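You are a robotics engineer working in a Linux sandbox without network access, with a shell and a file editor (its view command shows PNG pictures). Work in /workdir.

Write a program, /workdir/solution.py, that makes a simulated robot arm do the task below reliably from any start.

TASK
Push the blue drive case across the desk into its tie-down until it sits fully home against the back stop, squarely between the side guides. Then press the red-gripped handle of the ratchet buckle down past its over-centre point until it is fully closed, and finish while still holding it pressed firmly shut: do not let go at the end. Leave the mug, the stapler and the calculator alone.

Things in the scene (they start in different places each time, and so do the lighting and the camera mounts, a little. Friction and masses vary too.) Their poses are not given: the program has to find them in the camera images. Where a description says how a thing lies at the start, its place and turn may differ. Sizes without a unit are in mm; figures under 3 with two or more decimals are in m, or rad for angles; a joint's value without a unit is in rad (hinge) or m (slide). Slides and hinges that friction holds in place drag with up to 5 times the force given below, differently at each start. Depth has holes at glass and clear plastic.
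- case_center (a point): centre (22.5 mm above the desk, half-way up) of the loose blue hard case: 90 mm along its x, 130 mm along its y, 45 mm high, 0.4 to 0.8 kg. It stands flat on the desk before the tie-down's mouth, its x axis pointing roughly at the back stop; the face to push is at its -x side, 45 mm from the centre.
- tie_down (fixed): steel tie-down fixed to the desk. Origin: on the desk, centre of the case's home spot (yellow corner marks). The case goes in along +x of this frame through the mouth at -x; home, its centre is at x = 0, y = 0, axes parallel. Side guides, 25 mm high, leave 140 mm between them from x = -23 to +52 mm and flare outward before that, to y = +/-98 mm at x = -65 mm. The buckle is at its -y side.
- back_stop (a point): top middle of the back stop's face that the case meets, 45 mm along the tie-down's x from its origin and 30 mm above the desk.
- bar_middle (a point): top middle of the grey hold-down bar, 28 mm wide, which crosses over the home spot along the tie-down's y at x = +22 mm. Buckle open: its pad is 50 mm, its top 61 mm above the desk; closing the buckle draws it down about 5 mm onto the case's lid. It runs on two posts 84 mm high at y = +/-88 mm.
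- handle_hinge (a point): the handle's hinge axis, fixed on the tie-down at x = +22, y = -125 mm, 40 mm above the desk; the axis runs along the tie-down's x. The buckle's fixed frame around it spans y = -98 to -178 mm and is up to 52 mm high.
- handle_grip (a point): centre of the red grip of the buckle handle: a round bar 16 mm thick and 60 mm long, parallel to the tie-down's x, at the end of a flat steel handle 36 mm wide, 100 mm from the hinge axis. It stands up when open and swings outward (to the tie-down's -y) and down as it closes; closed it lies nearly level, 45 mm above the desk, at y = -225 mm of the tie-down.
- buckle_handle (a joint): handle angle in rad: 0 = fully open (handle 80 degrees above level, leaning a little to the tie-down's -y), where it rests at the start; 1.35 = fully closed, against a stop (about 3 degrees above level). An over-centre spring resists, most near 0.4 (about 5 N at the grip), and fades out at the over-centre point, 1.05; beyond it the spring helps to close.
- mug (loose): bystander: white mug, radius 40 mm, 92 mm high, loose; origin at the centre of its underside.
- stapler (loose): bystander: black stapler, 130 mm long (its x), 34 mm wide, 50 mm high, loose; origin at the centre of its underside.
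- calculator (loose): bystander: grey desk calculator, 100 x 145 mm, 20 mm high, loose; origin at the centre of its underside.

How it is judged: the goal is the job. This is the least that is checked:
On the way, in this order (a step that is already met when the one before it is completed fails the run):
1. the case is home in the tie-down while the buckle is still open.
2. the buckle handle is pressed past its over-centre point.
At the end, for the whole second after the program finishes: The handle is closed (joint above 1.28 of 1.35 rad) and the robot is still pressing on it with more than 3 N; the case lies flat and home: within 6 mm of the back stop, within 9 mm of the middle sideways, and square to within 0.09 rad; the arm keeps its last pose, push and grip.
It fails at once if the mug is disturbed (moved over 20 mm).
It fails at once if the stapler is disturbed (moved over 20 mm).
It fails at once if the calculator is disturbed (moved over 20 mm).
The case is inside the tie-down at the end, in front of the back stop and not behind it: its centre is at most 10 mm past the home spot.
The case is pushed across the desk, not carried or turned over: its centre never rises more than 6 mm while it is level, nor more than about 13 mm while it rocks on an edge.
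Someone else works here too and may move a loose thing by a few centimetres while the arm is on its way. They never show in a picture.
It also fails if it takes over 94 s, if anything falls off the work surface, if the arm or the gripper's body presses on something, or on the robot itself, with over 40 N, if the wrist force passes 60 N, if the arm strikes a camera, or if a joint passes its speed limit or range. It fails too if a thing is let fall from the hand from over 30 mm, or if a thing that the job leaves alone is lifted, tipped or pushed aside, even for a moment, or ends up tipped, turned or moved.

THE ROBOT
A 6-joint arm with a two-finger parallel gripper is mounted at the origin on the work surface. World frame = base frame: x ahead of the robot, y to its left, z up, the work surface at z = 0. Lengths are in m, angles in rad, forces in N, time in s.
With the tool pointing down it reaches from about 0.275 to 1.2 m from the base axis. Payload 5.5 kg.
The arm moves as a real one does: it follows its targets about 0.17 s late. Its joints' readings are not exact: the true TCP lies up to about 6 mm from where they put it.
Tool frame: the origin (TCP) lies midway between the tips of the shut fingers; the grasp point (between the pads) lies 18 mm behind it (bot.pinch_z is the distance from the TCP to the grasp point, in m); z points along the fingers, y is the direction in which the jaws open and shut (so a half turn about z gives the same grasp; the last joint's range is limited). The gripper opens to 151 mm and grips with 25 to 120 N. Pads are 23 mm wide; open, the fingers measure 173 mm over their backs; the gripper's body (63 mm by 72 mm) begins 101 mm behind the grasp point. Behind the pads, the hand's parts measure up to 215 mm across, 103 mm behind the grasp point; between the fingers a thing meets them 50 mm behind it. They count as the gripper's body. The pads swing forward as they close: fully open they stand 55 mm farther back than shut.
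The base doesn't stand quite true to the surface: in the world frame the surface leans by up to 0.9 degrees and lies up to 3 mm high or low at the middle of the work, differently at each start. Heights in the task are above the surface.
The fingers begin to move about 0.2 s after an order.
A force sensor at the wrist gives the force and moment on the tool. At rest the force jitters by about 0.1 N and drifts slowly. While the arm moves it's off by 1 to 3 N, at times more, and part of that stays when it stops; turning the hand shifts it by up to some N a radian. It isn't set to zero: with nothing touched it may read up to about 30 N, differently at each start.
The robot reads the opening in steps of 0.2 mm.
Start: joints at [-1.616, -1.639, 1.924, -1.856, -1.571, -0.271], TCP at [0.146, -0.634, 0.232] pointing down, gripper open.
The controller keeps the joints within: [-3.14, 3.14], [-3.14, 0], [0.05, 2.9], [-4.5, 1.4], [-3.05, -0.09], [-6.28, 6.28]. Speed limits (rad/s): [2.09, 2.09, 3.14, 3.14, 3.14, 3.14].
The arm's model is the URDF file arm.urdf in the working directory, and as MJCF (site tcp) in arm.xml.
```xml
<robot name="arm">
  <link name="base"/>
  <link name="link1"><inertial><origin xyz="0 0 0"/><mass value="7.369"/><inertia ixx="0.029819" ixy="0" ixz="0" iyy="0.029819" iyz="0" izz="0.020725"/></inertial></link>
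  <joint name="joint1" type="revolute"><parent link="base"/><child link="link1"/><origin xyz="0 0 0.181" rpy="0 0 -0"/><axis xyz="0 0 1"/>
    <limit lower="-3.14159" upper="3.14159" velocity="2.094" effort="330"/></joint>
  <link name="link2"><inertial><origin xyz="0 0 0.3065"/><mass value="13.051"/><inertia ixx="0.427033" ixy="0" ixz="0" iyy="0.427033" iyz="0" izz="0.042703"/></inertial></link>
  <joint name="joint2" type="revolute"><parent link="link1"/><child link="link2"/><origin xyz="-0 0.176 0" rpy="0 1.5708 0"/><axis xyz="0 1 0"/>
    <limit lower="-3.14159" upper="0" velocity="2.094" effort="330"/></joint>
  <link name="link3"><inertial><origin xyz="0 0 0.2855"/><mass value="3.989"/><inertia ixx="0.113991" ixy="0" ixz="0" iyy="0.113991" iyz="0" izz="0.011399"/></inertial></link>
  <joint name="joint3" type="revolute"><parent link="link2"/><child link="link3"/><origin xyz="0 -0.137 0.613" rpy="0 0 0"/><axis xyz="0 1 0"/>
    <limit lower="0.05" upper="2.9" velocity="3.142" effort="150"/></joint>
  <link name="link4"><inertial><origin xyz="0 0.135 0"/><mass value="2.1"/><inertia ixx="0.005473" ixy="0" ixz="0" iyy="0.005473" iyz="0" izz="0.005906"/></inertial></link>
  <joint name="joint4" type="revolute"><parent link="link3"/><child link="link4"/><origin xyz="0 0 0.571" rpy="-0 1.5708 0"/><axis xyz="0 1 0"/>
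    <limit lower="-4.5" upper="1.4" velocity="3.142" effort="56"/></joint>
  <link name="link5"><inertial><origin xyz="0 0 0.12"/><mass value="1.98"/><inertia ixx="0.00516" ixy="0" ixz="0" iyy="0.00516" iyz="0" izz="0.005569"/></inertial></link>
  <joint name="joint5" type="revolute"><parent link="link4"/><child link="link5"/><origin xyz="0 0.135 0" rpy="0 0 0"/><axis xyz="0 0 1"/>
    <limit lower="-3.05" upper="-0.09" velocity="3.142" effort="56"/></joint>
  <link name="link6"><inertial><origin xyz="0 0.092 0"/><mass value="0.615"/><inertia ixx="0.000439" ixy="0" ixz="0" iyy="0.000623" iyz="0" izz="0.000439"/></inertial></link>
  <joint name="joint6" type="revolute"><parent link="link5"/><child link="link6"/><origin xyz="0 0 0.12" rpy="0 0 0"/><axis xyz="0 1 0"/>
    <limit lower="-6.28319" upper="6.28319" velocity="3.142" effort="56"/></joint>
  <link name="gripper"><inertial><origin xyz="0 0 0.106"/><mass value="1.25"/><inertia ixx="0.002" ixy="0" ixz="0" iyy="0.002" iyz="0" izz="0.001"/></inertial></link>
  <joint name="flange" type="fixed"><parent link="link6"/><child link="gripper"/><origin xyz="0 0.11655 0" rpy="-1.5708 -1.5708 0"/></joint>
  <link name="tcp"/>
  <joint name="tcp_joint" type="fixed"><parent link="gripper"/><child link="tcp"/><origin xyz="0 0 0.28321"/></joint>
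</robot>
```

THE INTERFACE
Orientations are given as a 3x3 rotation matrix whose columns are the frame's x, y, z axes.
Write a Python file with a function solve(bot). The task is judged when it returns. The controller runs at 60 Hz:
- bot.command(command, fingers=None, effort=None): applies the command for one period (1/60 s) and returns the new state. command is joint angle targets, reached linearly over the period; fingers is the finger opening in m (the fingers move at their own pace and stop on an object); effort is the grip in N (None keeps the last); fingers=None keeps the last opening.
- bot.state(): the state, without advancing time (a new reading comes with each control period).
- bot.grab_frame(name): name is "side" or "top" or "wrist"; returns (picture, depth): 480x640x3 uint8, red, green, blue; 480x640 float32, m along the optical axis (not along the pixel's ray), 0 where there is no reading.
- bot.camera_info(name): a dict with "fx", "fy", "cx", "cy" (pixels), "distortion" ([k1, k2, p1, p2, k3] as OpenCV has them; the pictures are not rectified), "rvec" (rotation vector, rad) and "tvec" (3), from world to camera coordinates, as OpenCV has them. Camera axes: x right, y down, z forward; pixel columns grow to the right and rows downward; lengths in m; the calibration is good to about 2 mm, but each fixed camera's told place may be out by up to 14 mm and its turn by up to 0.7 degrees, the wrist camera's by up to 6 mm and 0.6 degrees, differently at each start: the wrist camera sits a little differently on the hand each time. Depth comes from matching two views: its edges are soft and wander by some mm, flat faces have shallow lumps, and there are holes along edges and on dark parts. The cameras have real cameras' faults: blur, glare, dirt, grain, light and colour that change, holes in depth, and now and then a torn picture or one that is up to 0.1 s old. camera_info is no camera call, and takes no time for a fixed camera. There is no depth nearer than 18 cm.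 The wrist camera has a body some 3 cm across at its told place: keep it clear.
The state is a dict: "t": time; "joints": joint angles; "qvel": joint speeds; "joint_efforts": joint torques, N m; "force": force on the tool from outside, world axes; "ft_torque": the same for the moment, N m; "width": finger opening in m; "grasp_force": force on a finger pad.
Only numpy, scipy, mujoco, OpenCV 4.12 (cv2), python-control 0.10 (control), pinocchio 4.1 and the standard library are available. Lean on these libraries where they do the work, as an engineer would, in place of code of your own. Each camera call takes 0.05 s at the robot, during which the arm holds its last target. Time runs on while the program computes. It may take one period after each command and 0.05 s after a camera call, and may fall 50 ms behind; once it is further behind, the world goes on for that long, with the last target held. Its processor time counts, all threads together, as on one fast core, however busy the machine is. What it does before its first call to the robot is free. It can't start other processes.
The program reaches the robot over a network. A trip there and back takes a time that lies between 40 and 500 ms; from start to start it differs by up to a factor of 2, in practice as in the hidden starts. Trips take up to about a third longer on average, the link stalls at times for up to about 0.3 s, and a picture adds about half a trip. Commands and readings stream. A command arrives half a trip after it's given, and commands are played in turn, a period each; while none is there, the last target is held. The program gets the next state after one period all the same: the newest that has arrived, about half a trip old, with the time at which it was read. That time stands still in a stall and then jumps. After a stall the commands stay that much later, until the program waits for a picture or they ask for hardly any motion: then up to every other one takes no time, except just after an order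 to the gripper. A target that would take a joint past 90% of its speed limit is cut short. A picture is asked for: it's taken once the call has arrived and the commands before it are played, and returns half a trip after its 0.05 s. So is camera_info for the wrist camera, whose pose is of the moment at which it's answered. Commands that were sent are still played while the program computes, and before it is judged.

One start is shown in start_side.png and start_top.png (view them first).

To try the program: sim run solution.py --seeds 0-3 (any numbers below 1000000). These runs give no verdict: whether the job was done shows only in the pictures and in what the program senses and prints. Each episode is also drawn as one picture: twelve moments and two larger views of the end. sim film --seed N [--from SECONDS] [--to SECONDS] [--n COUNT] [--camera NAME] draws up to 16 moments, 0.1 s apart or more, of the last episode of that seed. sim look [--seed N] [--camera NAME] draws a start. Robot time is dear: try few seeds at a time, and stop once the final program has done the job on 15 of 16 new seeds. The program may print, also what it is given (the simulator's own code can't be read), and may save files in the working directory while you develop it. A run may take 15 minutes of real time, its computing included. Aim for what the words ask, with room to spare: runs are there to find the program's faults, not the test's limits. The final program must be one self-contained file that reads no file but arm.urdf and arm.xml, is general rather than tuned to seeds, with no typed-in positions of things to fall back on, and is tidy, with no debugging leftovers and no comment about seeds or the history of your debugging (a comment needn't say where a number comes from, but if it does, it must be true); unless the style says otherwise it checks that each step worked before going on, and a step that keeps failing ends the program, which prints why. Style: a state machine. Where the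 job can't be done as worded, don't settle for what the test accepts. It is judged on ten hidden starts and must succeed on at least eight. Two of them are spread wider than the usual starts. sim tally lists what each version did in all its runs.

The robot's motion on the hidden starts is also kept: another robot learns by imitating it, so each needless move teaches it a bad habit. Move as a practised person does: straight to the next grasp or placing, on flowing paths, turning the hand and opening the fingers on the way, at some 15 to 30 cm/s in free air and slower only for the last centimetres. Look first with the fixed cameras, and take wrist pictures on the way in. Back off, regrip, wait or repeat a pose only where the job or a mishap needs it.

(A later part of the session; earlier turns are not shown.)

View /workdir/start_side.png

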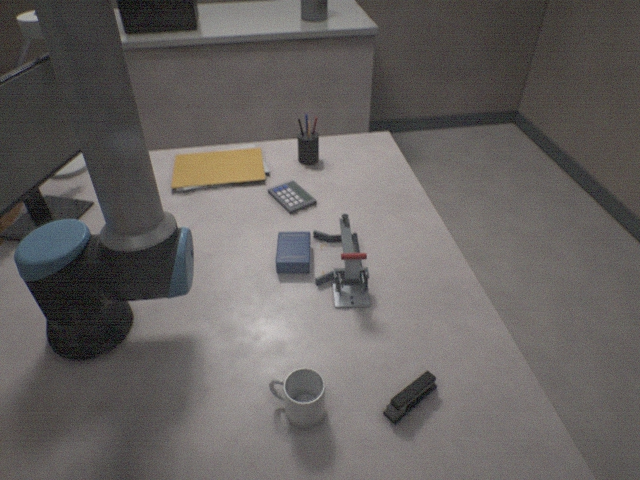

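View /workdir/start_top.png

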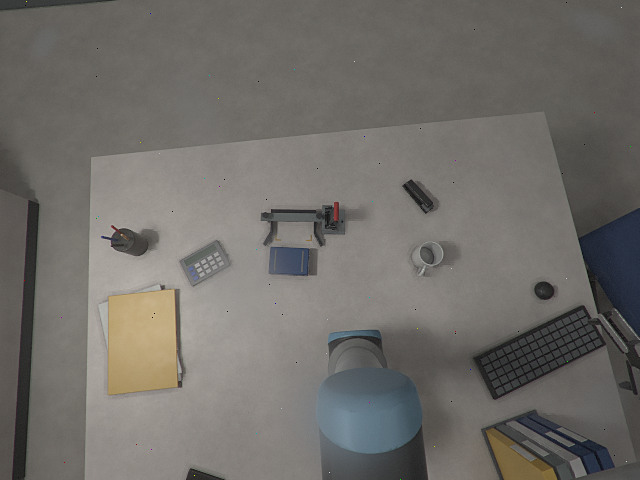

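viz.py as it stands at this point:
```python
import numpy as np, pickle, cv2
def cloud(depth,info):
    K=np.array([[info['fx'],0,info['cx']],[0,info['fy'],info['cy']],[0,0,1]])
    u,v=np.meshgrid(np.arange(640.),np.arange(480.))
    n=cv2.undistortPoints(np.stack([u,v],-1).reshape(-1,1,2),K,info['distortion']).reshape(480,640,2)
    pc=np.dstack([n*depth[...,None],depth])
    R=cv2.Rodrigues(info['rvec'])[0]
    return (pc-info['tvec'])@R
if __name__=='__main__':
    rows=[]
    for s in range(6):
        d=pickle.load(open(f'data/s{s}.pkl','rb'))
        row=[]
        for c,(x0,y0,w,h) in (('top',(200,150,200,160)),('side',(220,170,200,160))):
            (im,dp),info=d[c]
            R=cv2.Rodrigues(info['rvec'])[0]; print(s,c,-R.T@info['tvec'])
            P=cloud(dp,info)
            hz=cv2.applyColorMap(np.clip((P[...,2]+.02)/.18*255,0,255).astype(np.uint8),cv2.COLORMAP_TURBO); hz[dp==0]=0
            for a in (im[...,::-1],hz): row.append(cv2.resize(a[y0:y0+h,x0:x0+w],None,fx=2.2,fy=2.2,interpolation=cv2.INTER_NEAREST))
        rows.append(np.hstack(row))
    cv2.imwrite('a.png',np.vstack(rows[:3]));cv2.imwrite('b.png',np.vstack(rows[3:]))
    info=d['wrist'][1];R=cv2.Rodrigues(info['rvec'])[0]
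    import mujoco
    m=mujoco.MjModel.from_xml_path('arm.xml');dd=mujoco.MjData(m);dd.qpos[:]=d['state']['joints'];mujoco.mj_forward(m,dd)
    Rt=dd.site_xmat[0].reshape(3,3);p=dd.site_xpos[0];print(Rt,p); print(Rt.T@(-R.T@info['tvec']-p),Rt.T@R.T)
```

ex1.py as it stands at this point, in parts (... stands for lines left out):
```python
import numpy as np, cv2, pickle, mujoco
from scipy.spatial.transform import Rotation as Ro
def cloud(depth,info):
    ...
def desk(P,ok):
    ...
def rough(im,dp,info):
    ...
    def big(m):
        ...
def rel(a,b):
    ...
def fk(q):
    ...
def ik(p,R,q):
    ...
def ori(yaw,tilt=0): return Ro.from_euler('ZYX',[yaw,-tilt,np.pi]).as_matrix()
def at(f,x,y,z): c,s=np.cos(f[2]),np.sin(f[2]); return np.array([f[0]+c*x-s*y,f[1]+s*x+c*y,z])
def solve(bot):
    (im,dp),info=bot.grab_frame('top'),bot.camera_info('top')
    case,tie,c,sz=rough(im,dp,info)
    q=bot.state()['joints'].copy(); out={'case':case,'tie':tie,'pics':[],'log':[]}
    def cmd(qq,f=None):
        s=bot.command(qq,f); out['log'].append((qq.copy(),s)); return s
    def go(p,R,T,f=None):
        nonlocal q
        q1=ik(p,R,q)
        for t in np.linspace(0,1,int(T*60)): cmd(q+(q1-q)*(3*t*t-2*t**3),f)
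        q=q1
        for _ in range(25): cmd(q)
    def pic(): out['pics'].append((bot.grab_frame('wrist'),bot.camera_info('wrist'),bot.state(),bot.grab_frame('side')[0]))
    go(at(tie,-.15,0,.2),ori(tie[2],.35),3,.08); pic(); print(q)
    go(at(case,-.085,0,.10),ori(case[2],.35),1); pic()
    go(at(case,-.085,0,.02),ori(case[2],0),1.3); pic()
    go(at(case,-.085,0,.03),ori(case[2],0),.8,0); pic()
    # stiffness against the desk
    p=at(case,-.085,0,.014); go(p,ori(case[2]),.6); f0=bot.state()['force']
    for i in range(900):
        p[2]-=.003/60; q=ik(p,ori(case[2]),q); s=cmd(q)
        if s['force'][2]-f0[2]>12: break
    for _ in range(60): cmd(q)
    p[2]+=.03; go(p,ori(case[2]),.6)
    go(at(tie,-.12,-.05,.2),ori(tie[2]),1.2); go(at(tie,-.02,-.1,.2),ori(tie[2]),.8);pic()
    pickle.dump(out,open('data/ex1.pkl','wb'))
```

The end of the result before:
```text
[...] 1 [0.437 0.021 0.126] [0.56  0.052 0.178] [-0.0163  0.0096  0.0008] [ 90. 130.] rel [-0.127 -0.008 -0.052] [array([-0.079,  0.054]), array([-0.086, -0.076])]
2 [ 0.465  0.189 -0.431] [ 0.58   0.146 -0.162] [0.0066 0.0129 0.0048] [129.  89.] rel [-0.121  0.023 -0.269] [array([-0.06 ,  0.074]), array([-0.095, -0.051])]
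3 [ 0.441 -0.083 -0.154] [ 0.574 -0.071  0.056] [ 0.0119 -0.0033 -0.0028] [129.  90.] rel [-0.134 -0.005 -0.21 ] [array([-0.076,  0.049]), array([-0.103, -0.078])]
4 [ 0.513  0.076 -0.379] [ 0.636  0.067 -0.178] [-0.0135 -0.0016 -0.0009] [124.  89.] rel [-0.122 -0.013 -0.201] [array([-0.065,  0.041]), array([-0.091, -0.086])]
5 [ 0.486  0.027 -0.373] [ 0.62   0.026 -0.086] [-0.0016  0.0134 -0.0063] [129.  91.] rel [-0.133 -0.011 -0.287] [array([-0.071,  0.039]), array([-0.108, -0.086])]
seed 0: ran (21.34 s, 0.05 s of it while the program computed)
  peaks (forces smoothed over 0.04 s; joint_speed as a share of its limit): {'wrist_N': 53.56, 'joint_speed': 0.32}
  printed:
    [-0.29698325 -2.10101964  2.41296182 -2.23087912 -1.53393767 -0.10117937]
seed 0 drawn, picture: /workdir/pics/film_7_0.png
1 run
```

```bash
cd /workdir; cat > v1.py <<'E'
import numpy as np, cv2, pickle
from viz import cloud
import ex1
import matplotlib; matplotlib.use('Agg'); import matplotlib.pyplot as plt
o=pickle.load(open('data/ex1.pkl','rb'))
rows=[]
for (im,dp),info,s,side in o['pics']:
    P=cloud(dp,info)
    hz=cv2.applyColorMap(np.clip((P[...,2]+.02)/.18*255,0,255).astype(np.uint8),cv2.COLORMAP_TURBO); hz[dp==0]=0
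    rows.append(np.hstack([im[...,::-1],hz,side[...,::-1]]))
cv2.imwrite('a.png',np.vstack(rows[:3]));cv2.imwrite('b.png',np.vstack(rows[3:]))
L=o['log'];t=np.array([s['t'] for _,s in L]);zc=np.array([ex1.fk(q)[0] for q,_ in L]);za=np.array([ex1.fk(s['joints'])[0] for _,s in L]);F=np.array([s['force'] for _,s in L])
f,a=plt.subplots(4,1,figsize=(14,12));a[0].plot(t,F-F[0]);a[0].set_ylim(-6,6);a[1].plot(t,[s['width'] for _,s in L]);i=F[:,2].argmax();k=slice(i-120,i+70);a[2].plot(t[k],F[k]-F[0],'.-');a[3].plot(t[k],zc[k,2],t[k],za[k,2]);plt.savefig('c.png')
E
python v1.py
```

View /workdir/a.png

View /workdir/b.png

View /workdir/c.png

View /workdir/pics/film_7_0.png

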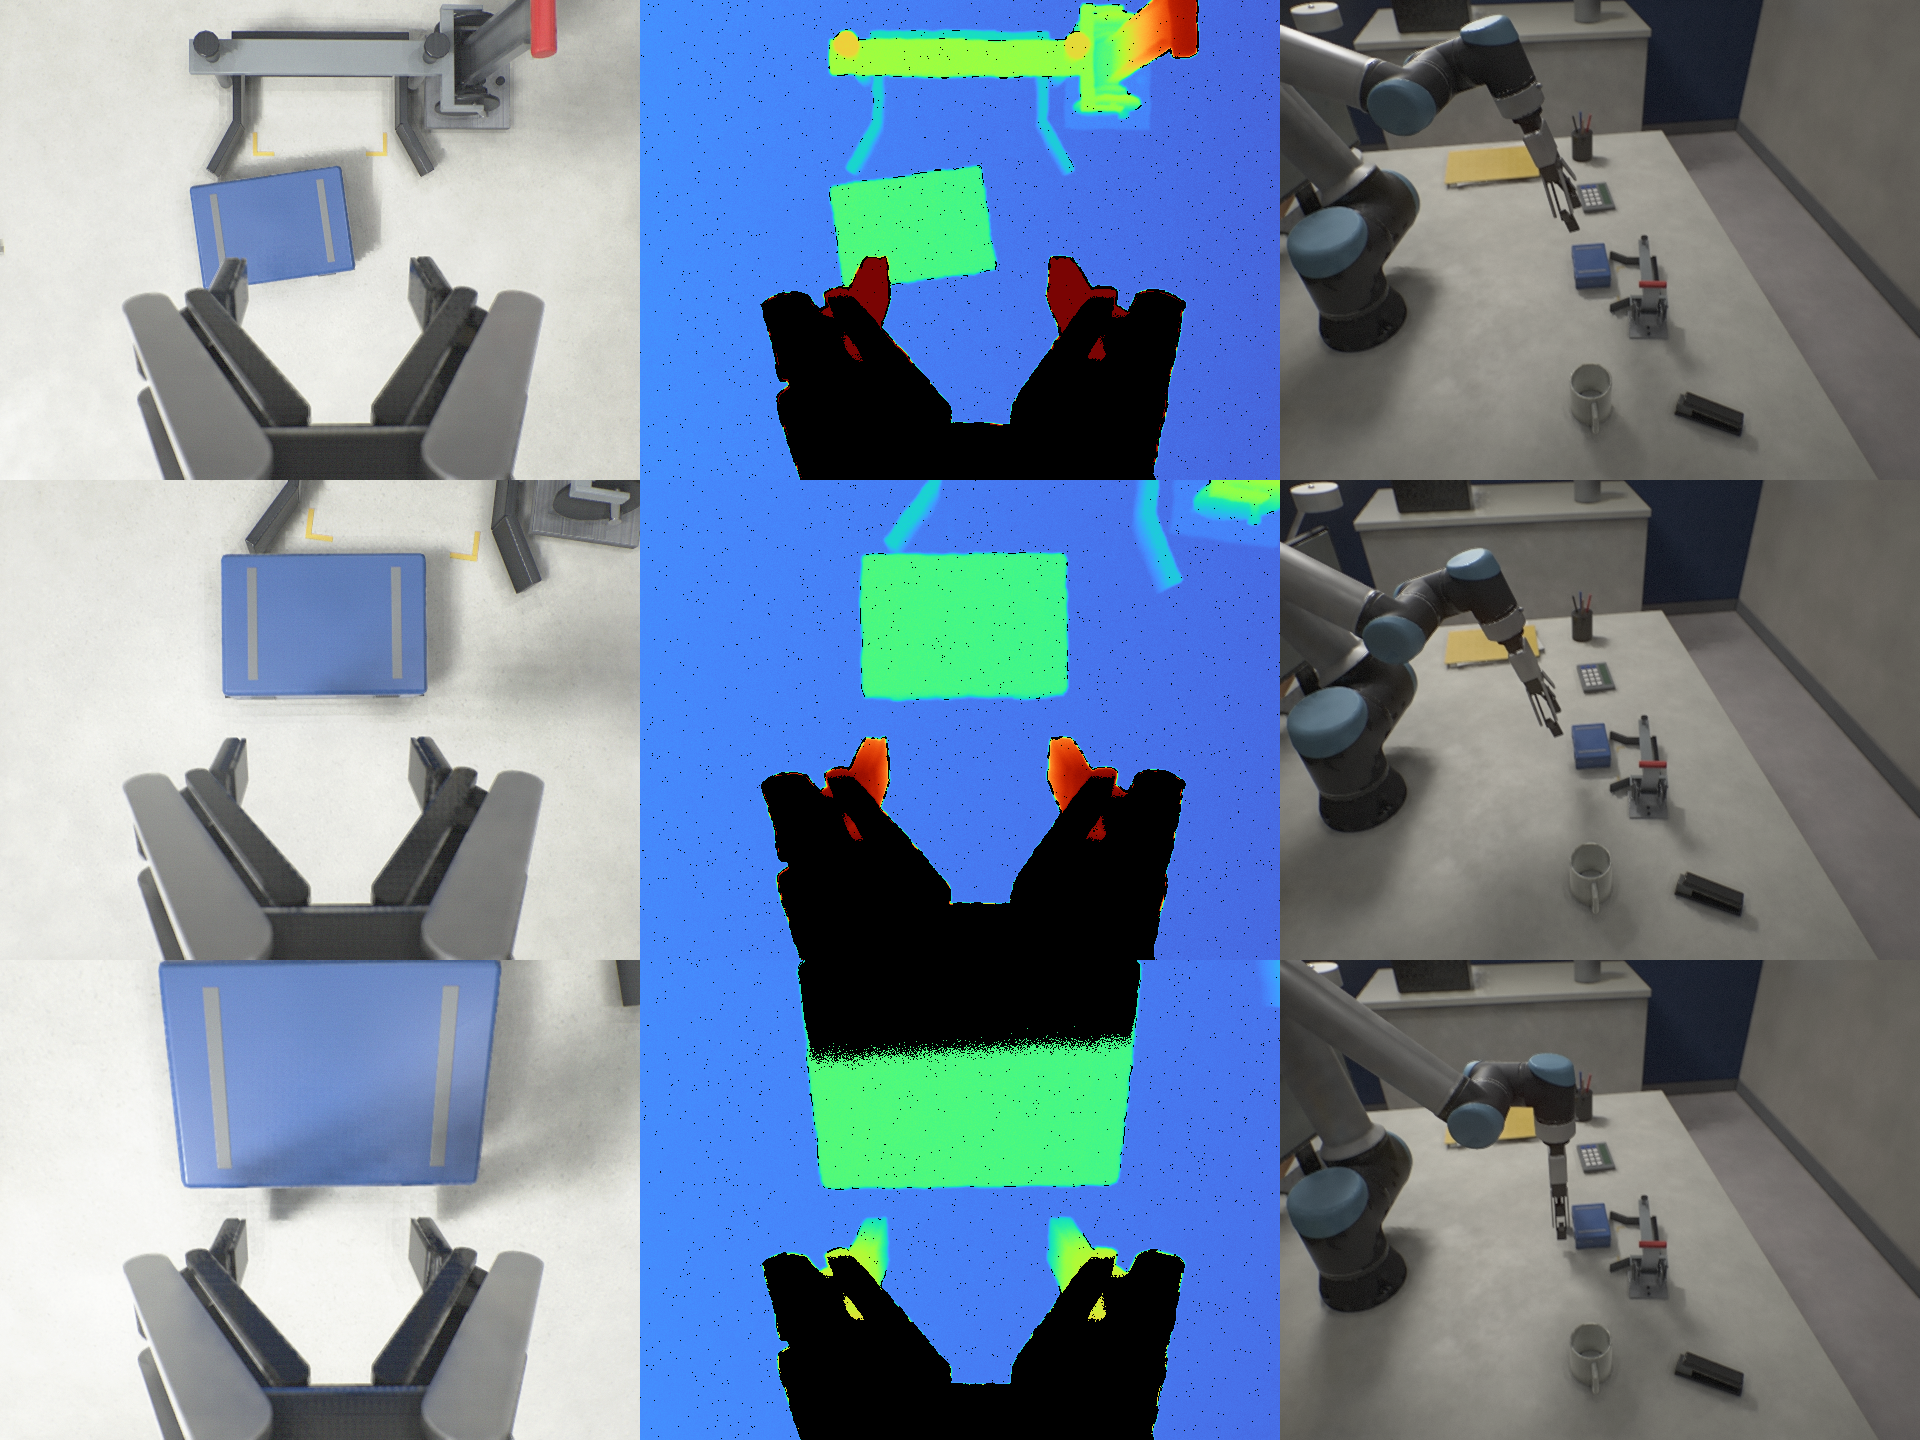

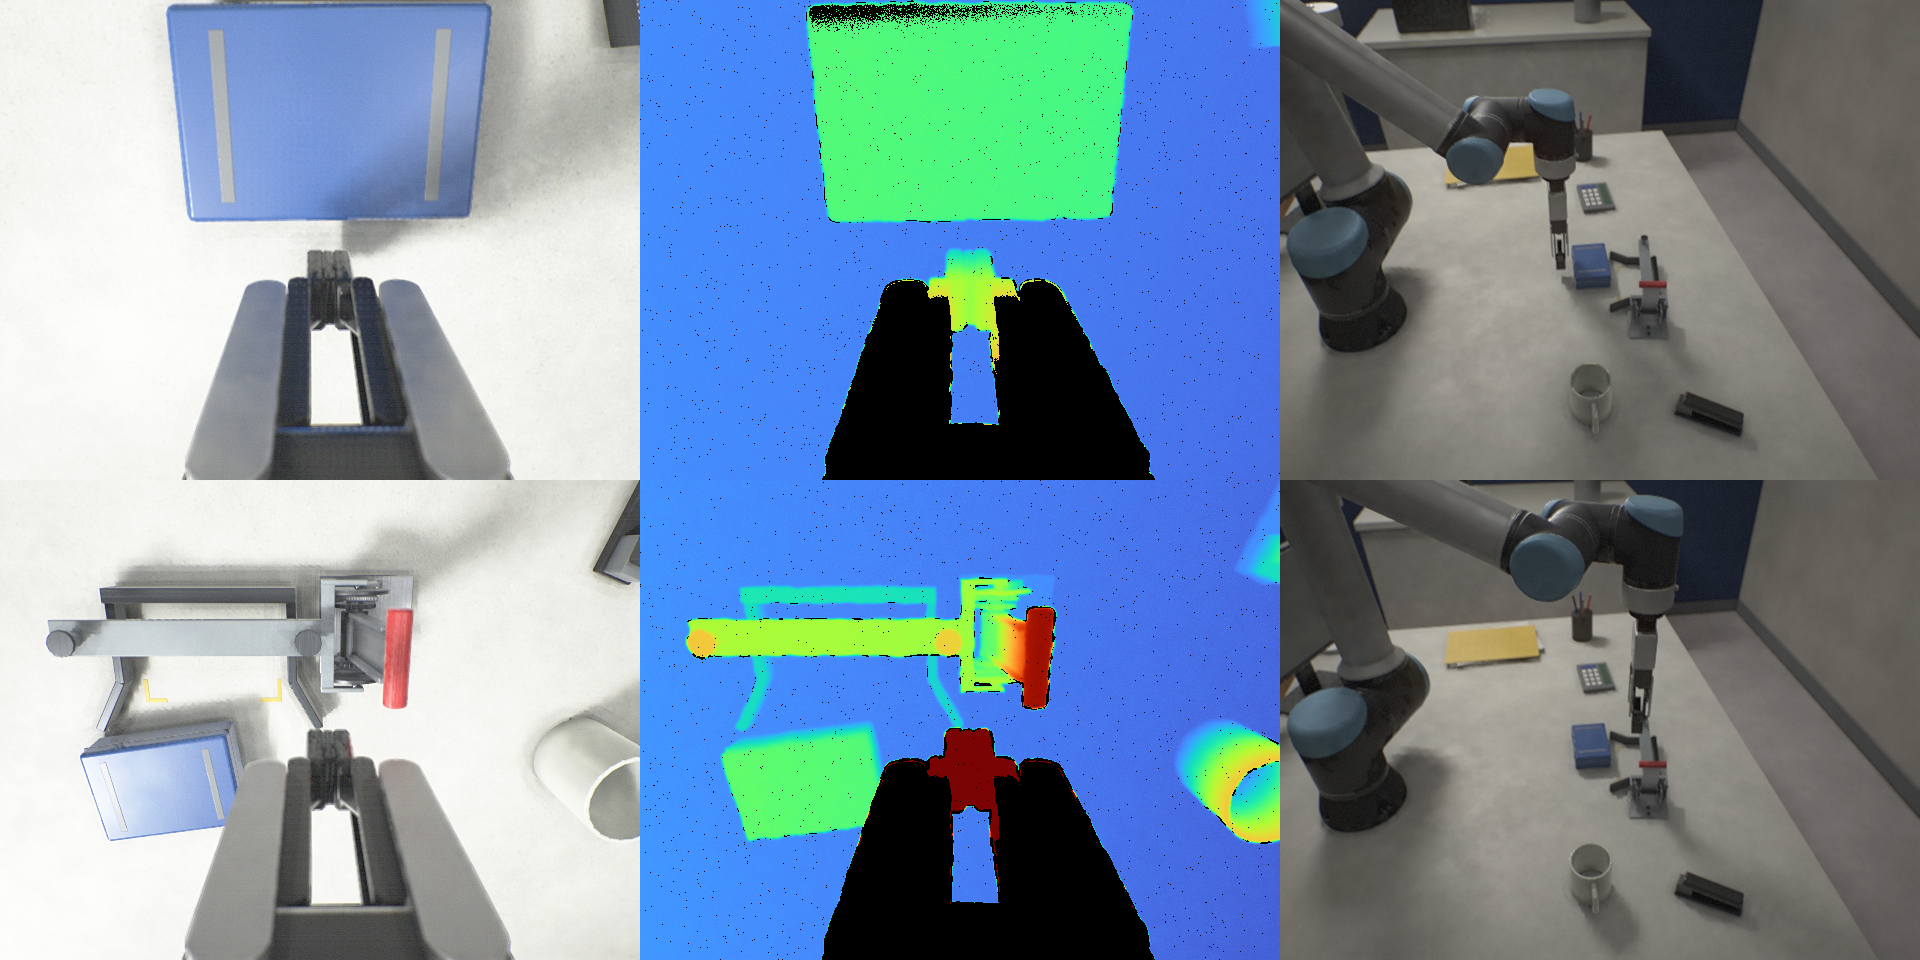

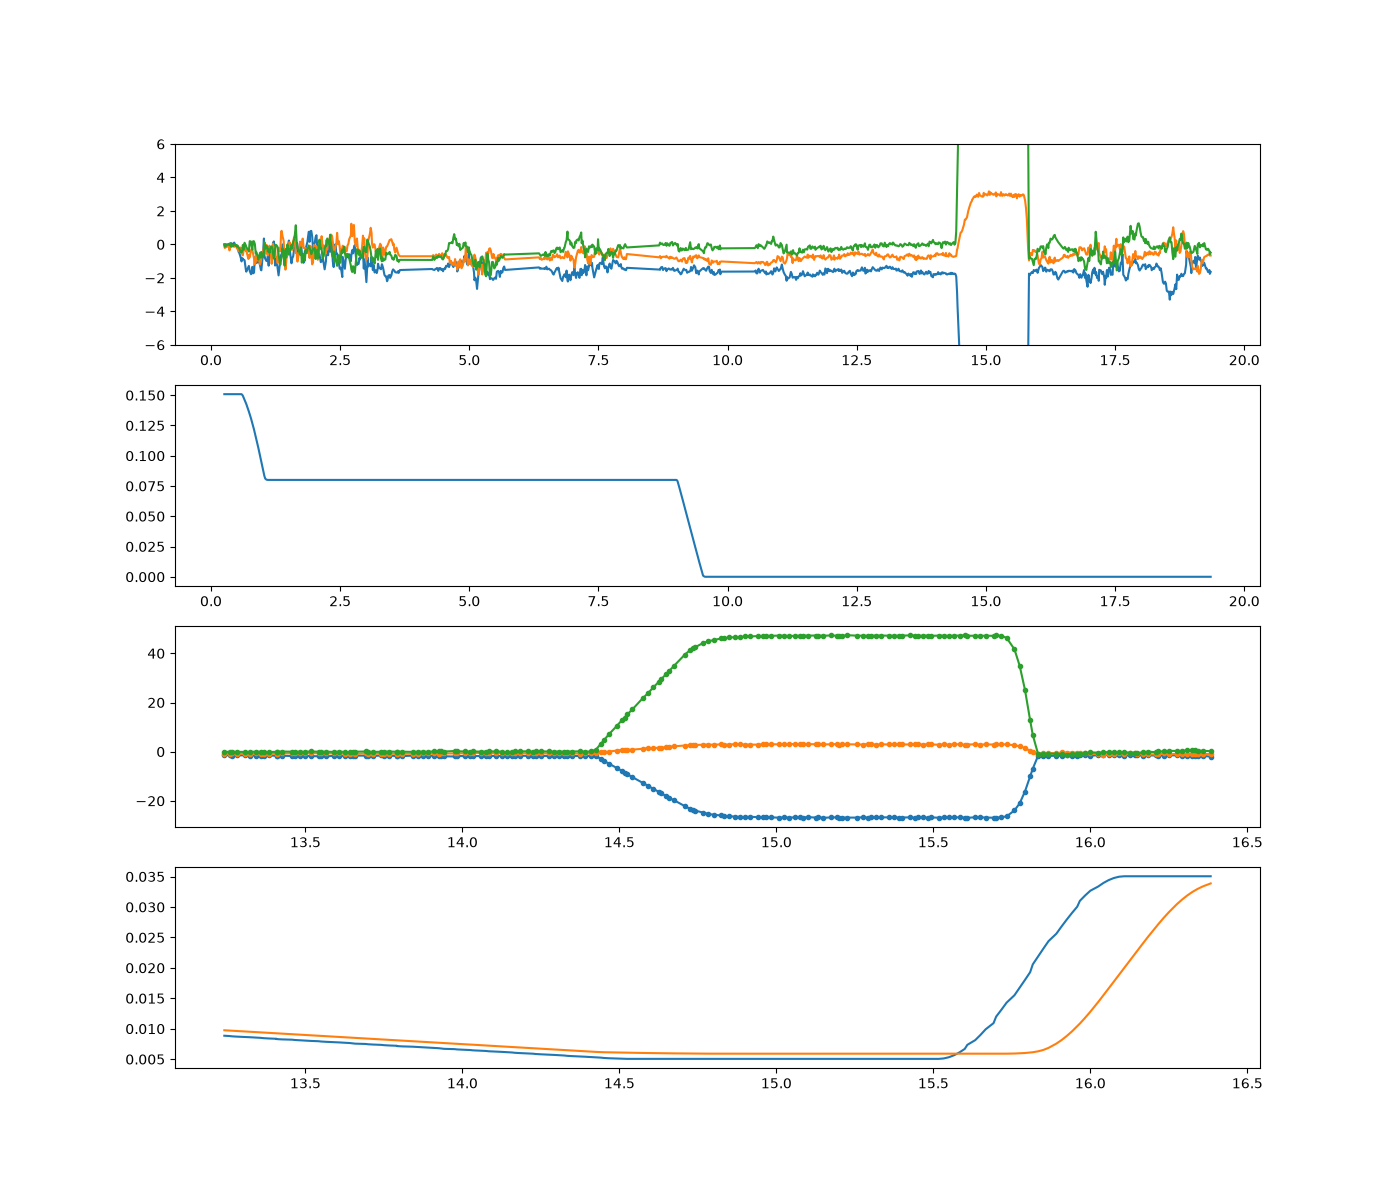

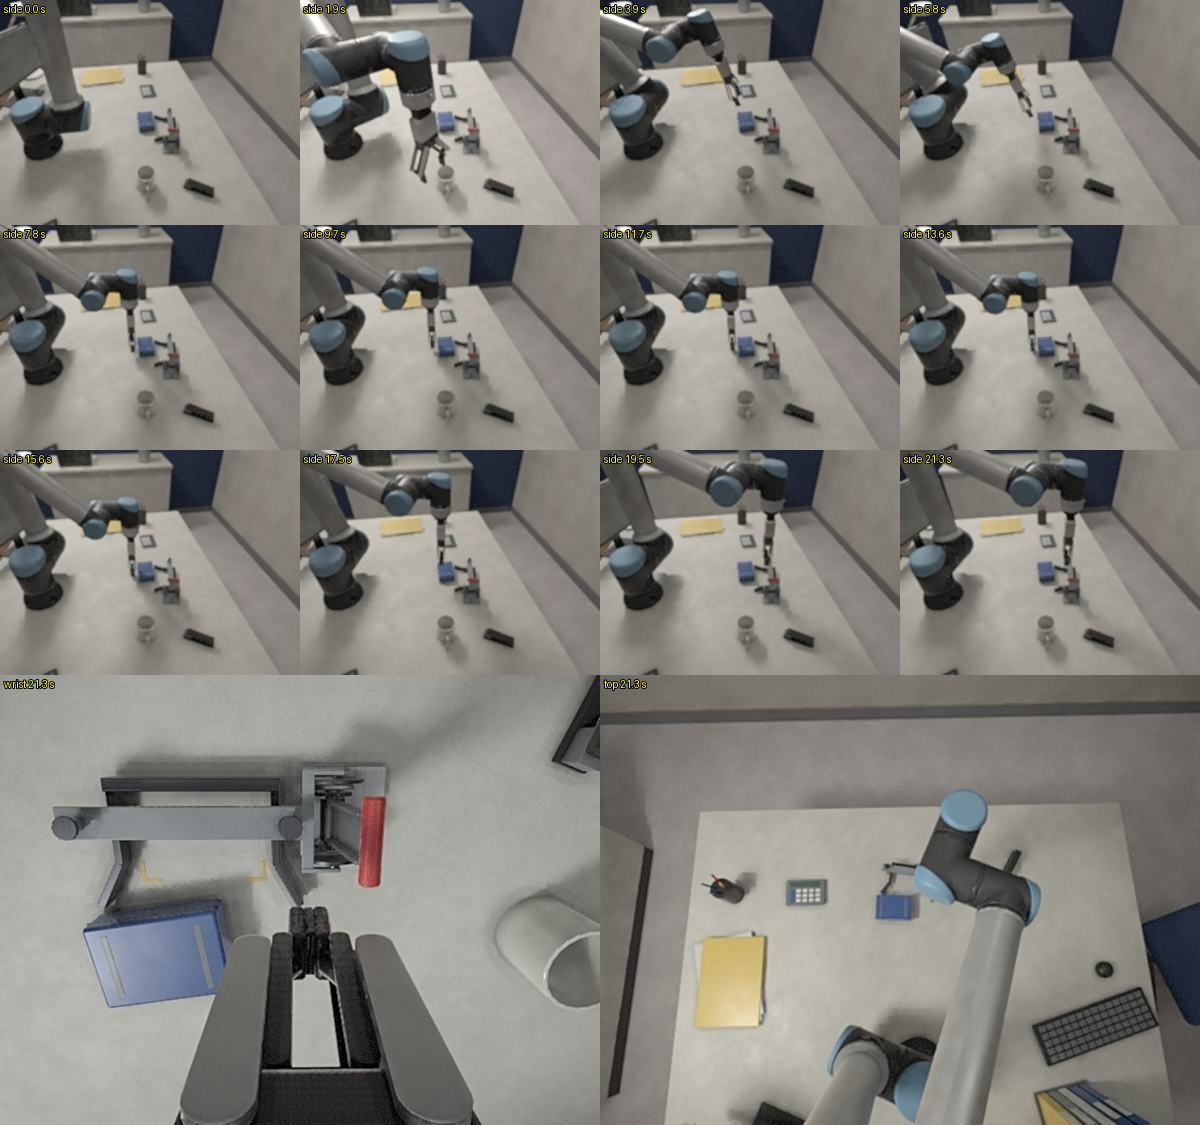

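```bash
cd /workdir; cat > v2.py <<'E'
import numpy as np, cv2, pickle
from viz import cloud
import ex1
import matplotlib; matplotlib.use('Agg'); import matplotlib.pyplot as plt
o=pickle.load(open('data/ex1.pkl','rb'))
L=o['log']
for i in range(0,len(L),40): q,s=L[i]; print(i,s['t'],((ex1.fk(q)[0]-ex1.fk(s['joints'])[0])*1e3).round(2),(s['force']-L[0][1]['force']).round(1))
f,a=plt.subplots(3,3,figsize=(20,18))
for k,j in enumerate((0,4)):
    (im,dp),info,s,_=o['pics'][j]; P=cloud(dp,info); p,R=ex1.fk(s['joints']); T=(P[dp>0]-p)@R*1e3
    T=T[(T[:,2]<10)&(abs(T[:,0])<40)&(abs(T[:,1])<90)]
    a[k,0].scatter(T[:,1],T[:,2],c=T[:,0],s=3,cmap='jet',vmin=0,vmax=20);a[k,1].scatter(T[:,0],T[:,2],c=T[:,1],s=3);a[k,0].set_aspect(1);a[k,0].grid();a[k,1].grid()
    a[k,2].imshow(im[230:350,190:470])
    P=P[dp>0]; t=o['tie']; c,s_=np.cos(t[2]),np.sin(t[2]); Q=(P-[t[0],t[1],0])@np.array([[c,-s_,0],[s_,c,0],[0,0,1]])*1e3
    pl=ex1.desk(cloud(dp,info),dp>0); Q[:,2]-=(P[:,:2]@pl[:2]+pl[2])*1e3; print(pl, pl@[.476,.08,1])
    Q=Q[(Q[:,2]>4)&(Q[:,2]<160)&(Q[:,1]>-190)&(Q[:,0]<100)]
    a[2,k].scatter(Q[:,1],Q[:,0],c=Q[:,2],s=1,cmap='nipy_spectral');a[2,k].set_aspect(1);a[2,k].grid()
    a[2,2].scatter(Q[:,1],Q[:,2],s=.3);a[2,2].grid(True)
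plt.tight_layout();plt.savefig('c.png',dpi=95)
E
python v2.py
```

View /workdir/c.png

```text
0 0.2583 [-0. -0. -0.] [0. 0. 0.]
40 0.9167 [71.17 38.47  0.15] [-1.  -0.9 -0.9]
80 1.5917 [83.36 99.02 -3.04] [-0.7  0.2  0.2]
120 2.25 [ 29.27 120.58  -7.07] [-0.1 -0.3  0.4]
160 2.925 [-8.34 65.03 -5.58] [-0.3 -0.1 -0.8]
200 3.5917 [-0.13  0.68 -0.05] [-1.7 -0.2 -0.7]
240 4.875 [-16.87  17.17 -43.02] [-1.2 -1.3 -0.2]
280 5.5333 [-0.85  0.83 -1.8 ] [-1.6 -0.8 -1.2]
320 6.8417 [  0.93  -0.29 -19.92] [-1.8 -0.8 -0.2]
360 7.5083 [ -1.05   0.3  -19.25] [-1.5 -0.3 -0.4]
400 8.8 [ 0.01 -0.    0.6 ] [-1.4 -0.8  0.1]
440 9.45 [-0.03  0.01  3.75] [-1.6 -0.8 -0.2]
480 10.75 [ 0.07 -0.02 -5.64] [-1.8 -1.1 -0.1]
520 11.4167 [ 0.08 -0.01 -0.34] [-1.9 -1.  -0.4]
560 12.0833 [-0.  -0.  -0.9] [-1.6 -0.8 -0.2]
600 12.7583 [ 0.    0.   -0.89] [-1.6 -0.6 -0. ]
640 13.4083 [-0.   -0.   -0.95] [-1.7 -0.9 -0.1]
680 14.0833 [ 0.    0.   -0.92] [-1.8 -0.6  0.1]
720 14.7417 [-0.17 -0.01 -0.86] [-24.    2.7  42.5]
760 15.425 [-0.2  -0.01 -0.85] [-26.7   2.9  47.3]
800 16.0917 [-0.26  0.06 16.1 ] [-1.3 -0.4 -0.2]
840 16.75 [ 8.29 -8.14 13.28] [-1.7 -0.5 -0.4]
880 17.4167 [ 17.65 -34.48  60.95] [-1.8 -0.5 -1.4]
920 18.0833 [-0.06 -0.31  0.59] [-1.2 -0.5  0.1]
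960 18.75 [ 46.11 -35.99  -1.02] [-1.9 -0.5  0.3]
[0.00398636 0.01869356 0.00430962] 0.007702609008763851
[0.00498711 0.02031111 0.00674464] 0.010743391533548523
```

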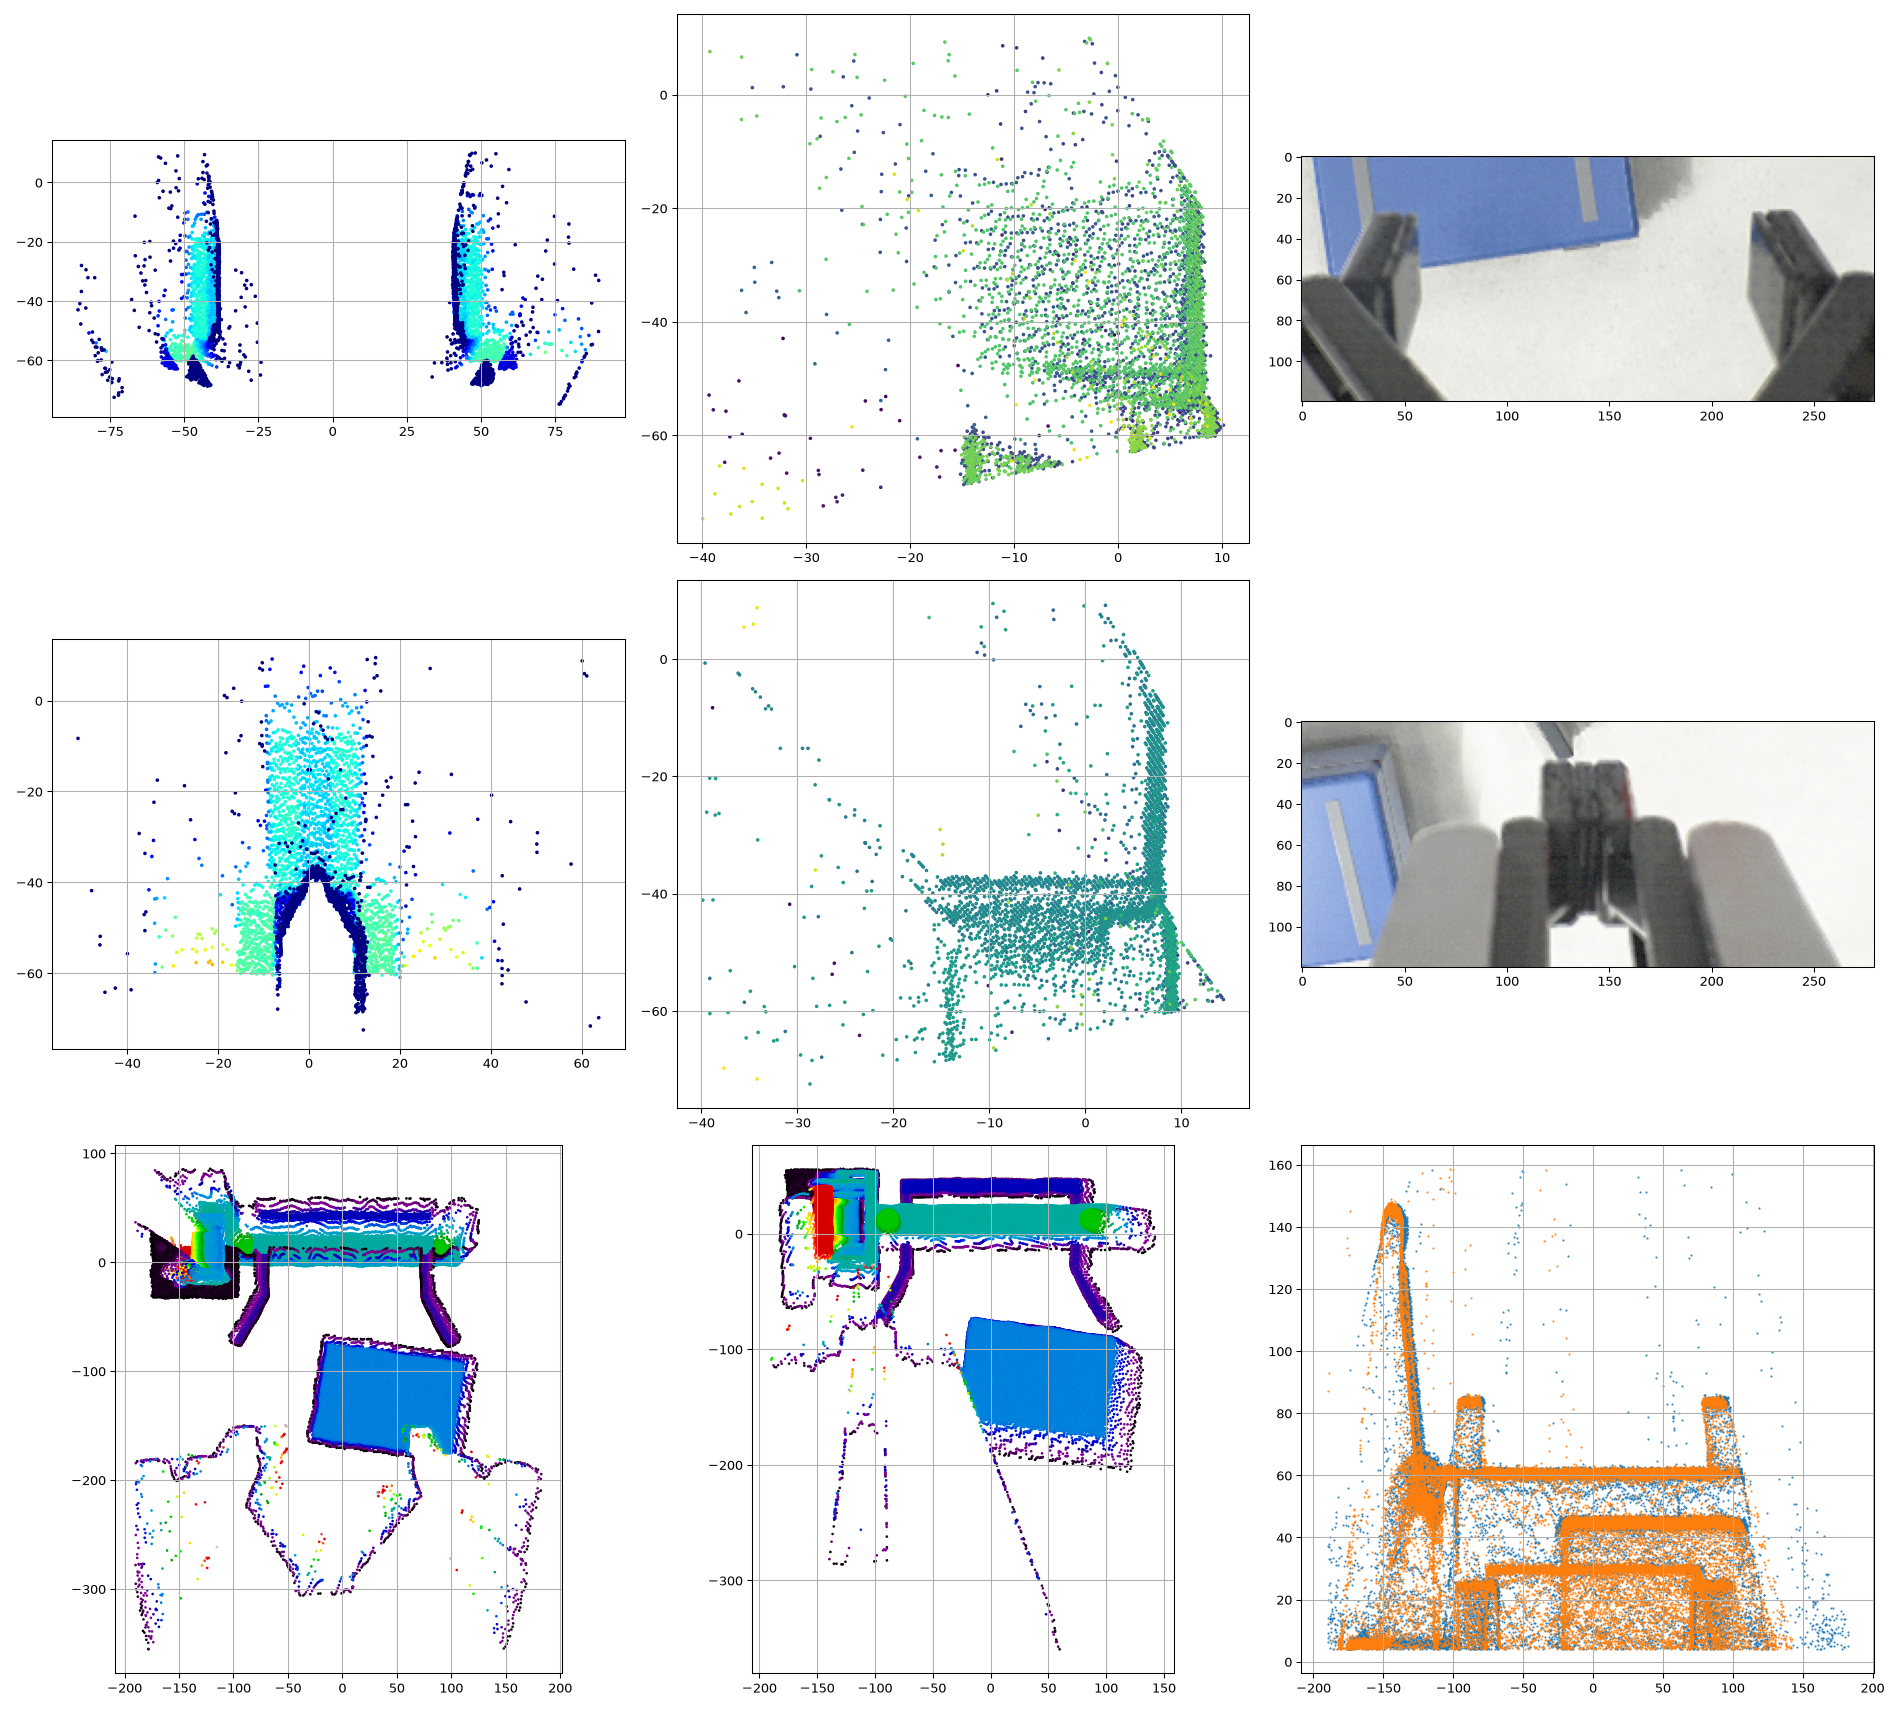

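```bash
cd /workdir; for s in $(seq 6 29); do sim look --seed $s --camera top >/dev/null; done; python - <<'E'
import cv2,numpy as np
I=[cv2.imread(f'pics/look_{s}.png') for s in range(6,30)];print(I[0].shape)
I=[cv2.putText(cv2.resize(i[140:350,150:490],None,fx=1.3,fy=1.3),str(6+k),(5,25),0,.8,(0,0,255),2) for k,i in enumerate(I)]
cv2.imwrite('a.png',np.vstack([np.hstack(I[i:i+4]) for i in range(0,24,4)]))
E
```

View /workdir/a.png

```text
(480, 640, 3)
[ WARN:0@0.195] global loadsave.cpp:275 findDecoder imread_('pics/look_26.png'): can't open/read file: check file path/integrity
[ WARN:0@0.195] global loadsave.cpp:275 findDecoder imread_('pics/look_27.png'): can't open/read file: check file path/integrity
[ WARN:0@0.195] global loadsave.cpp:275 findDecoder imread_('pics/look_28.png'): can't open/read file: check file path/integrity
[ WARN:0@0.195] global loadsave.cpp:275 findDecoder imread_('pics/look_29.png'): can't open/read file: check file path/integrity
Traceback (most recent call last):
  File "<stdin>", line 3, in <module>
TypeError: 'NoneType' object is not subscriptable
```

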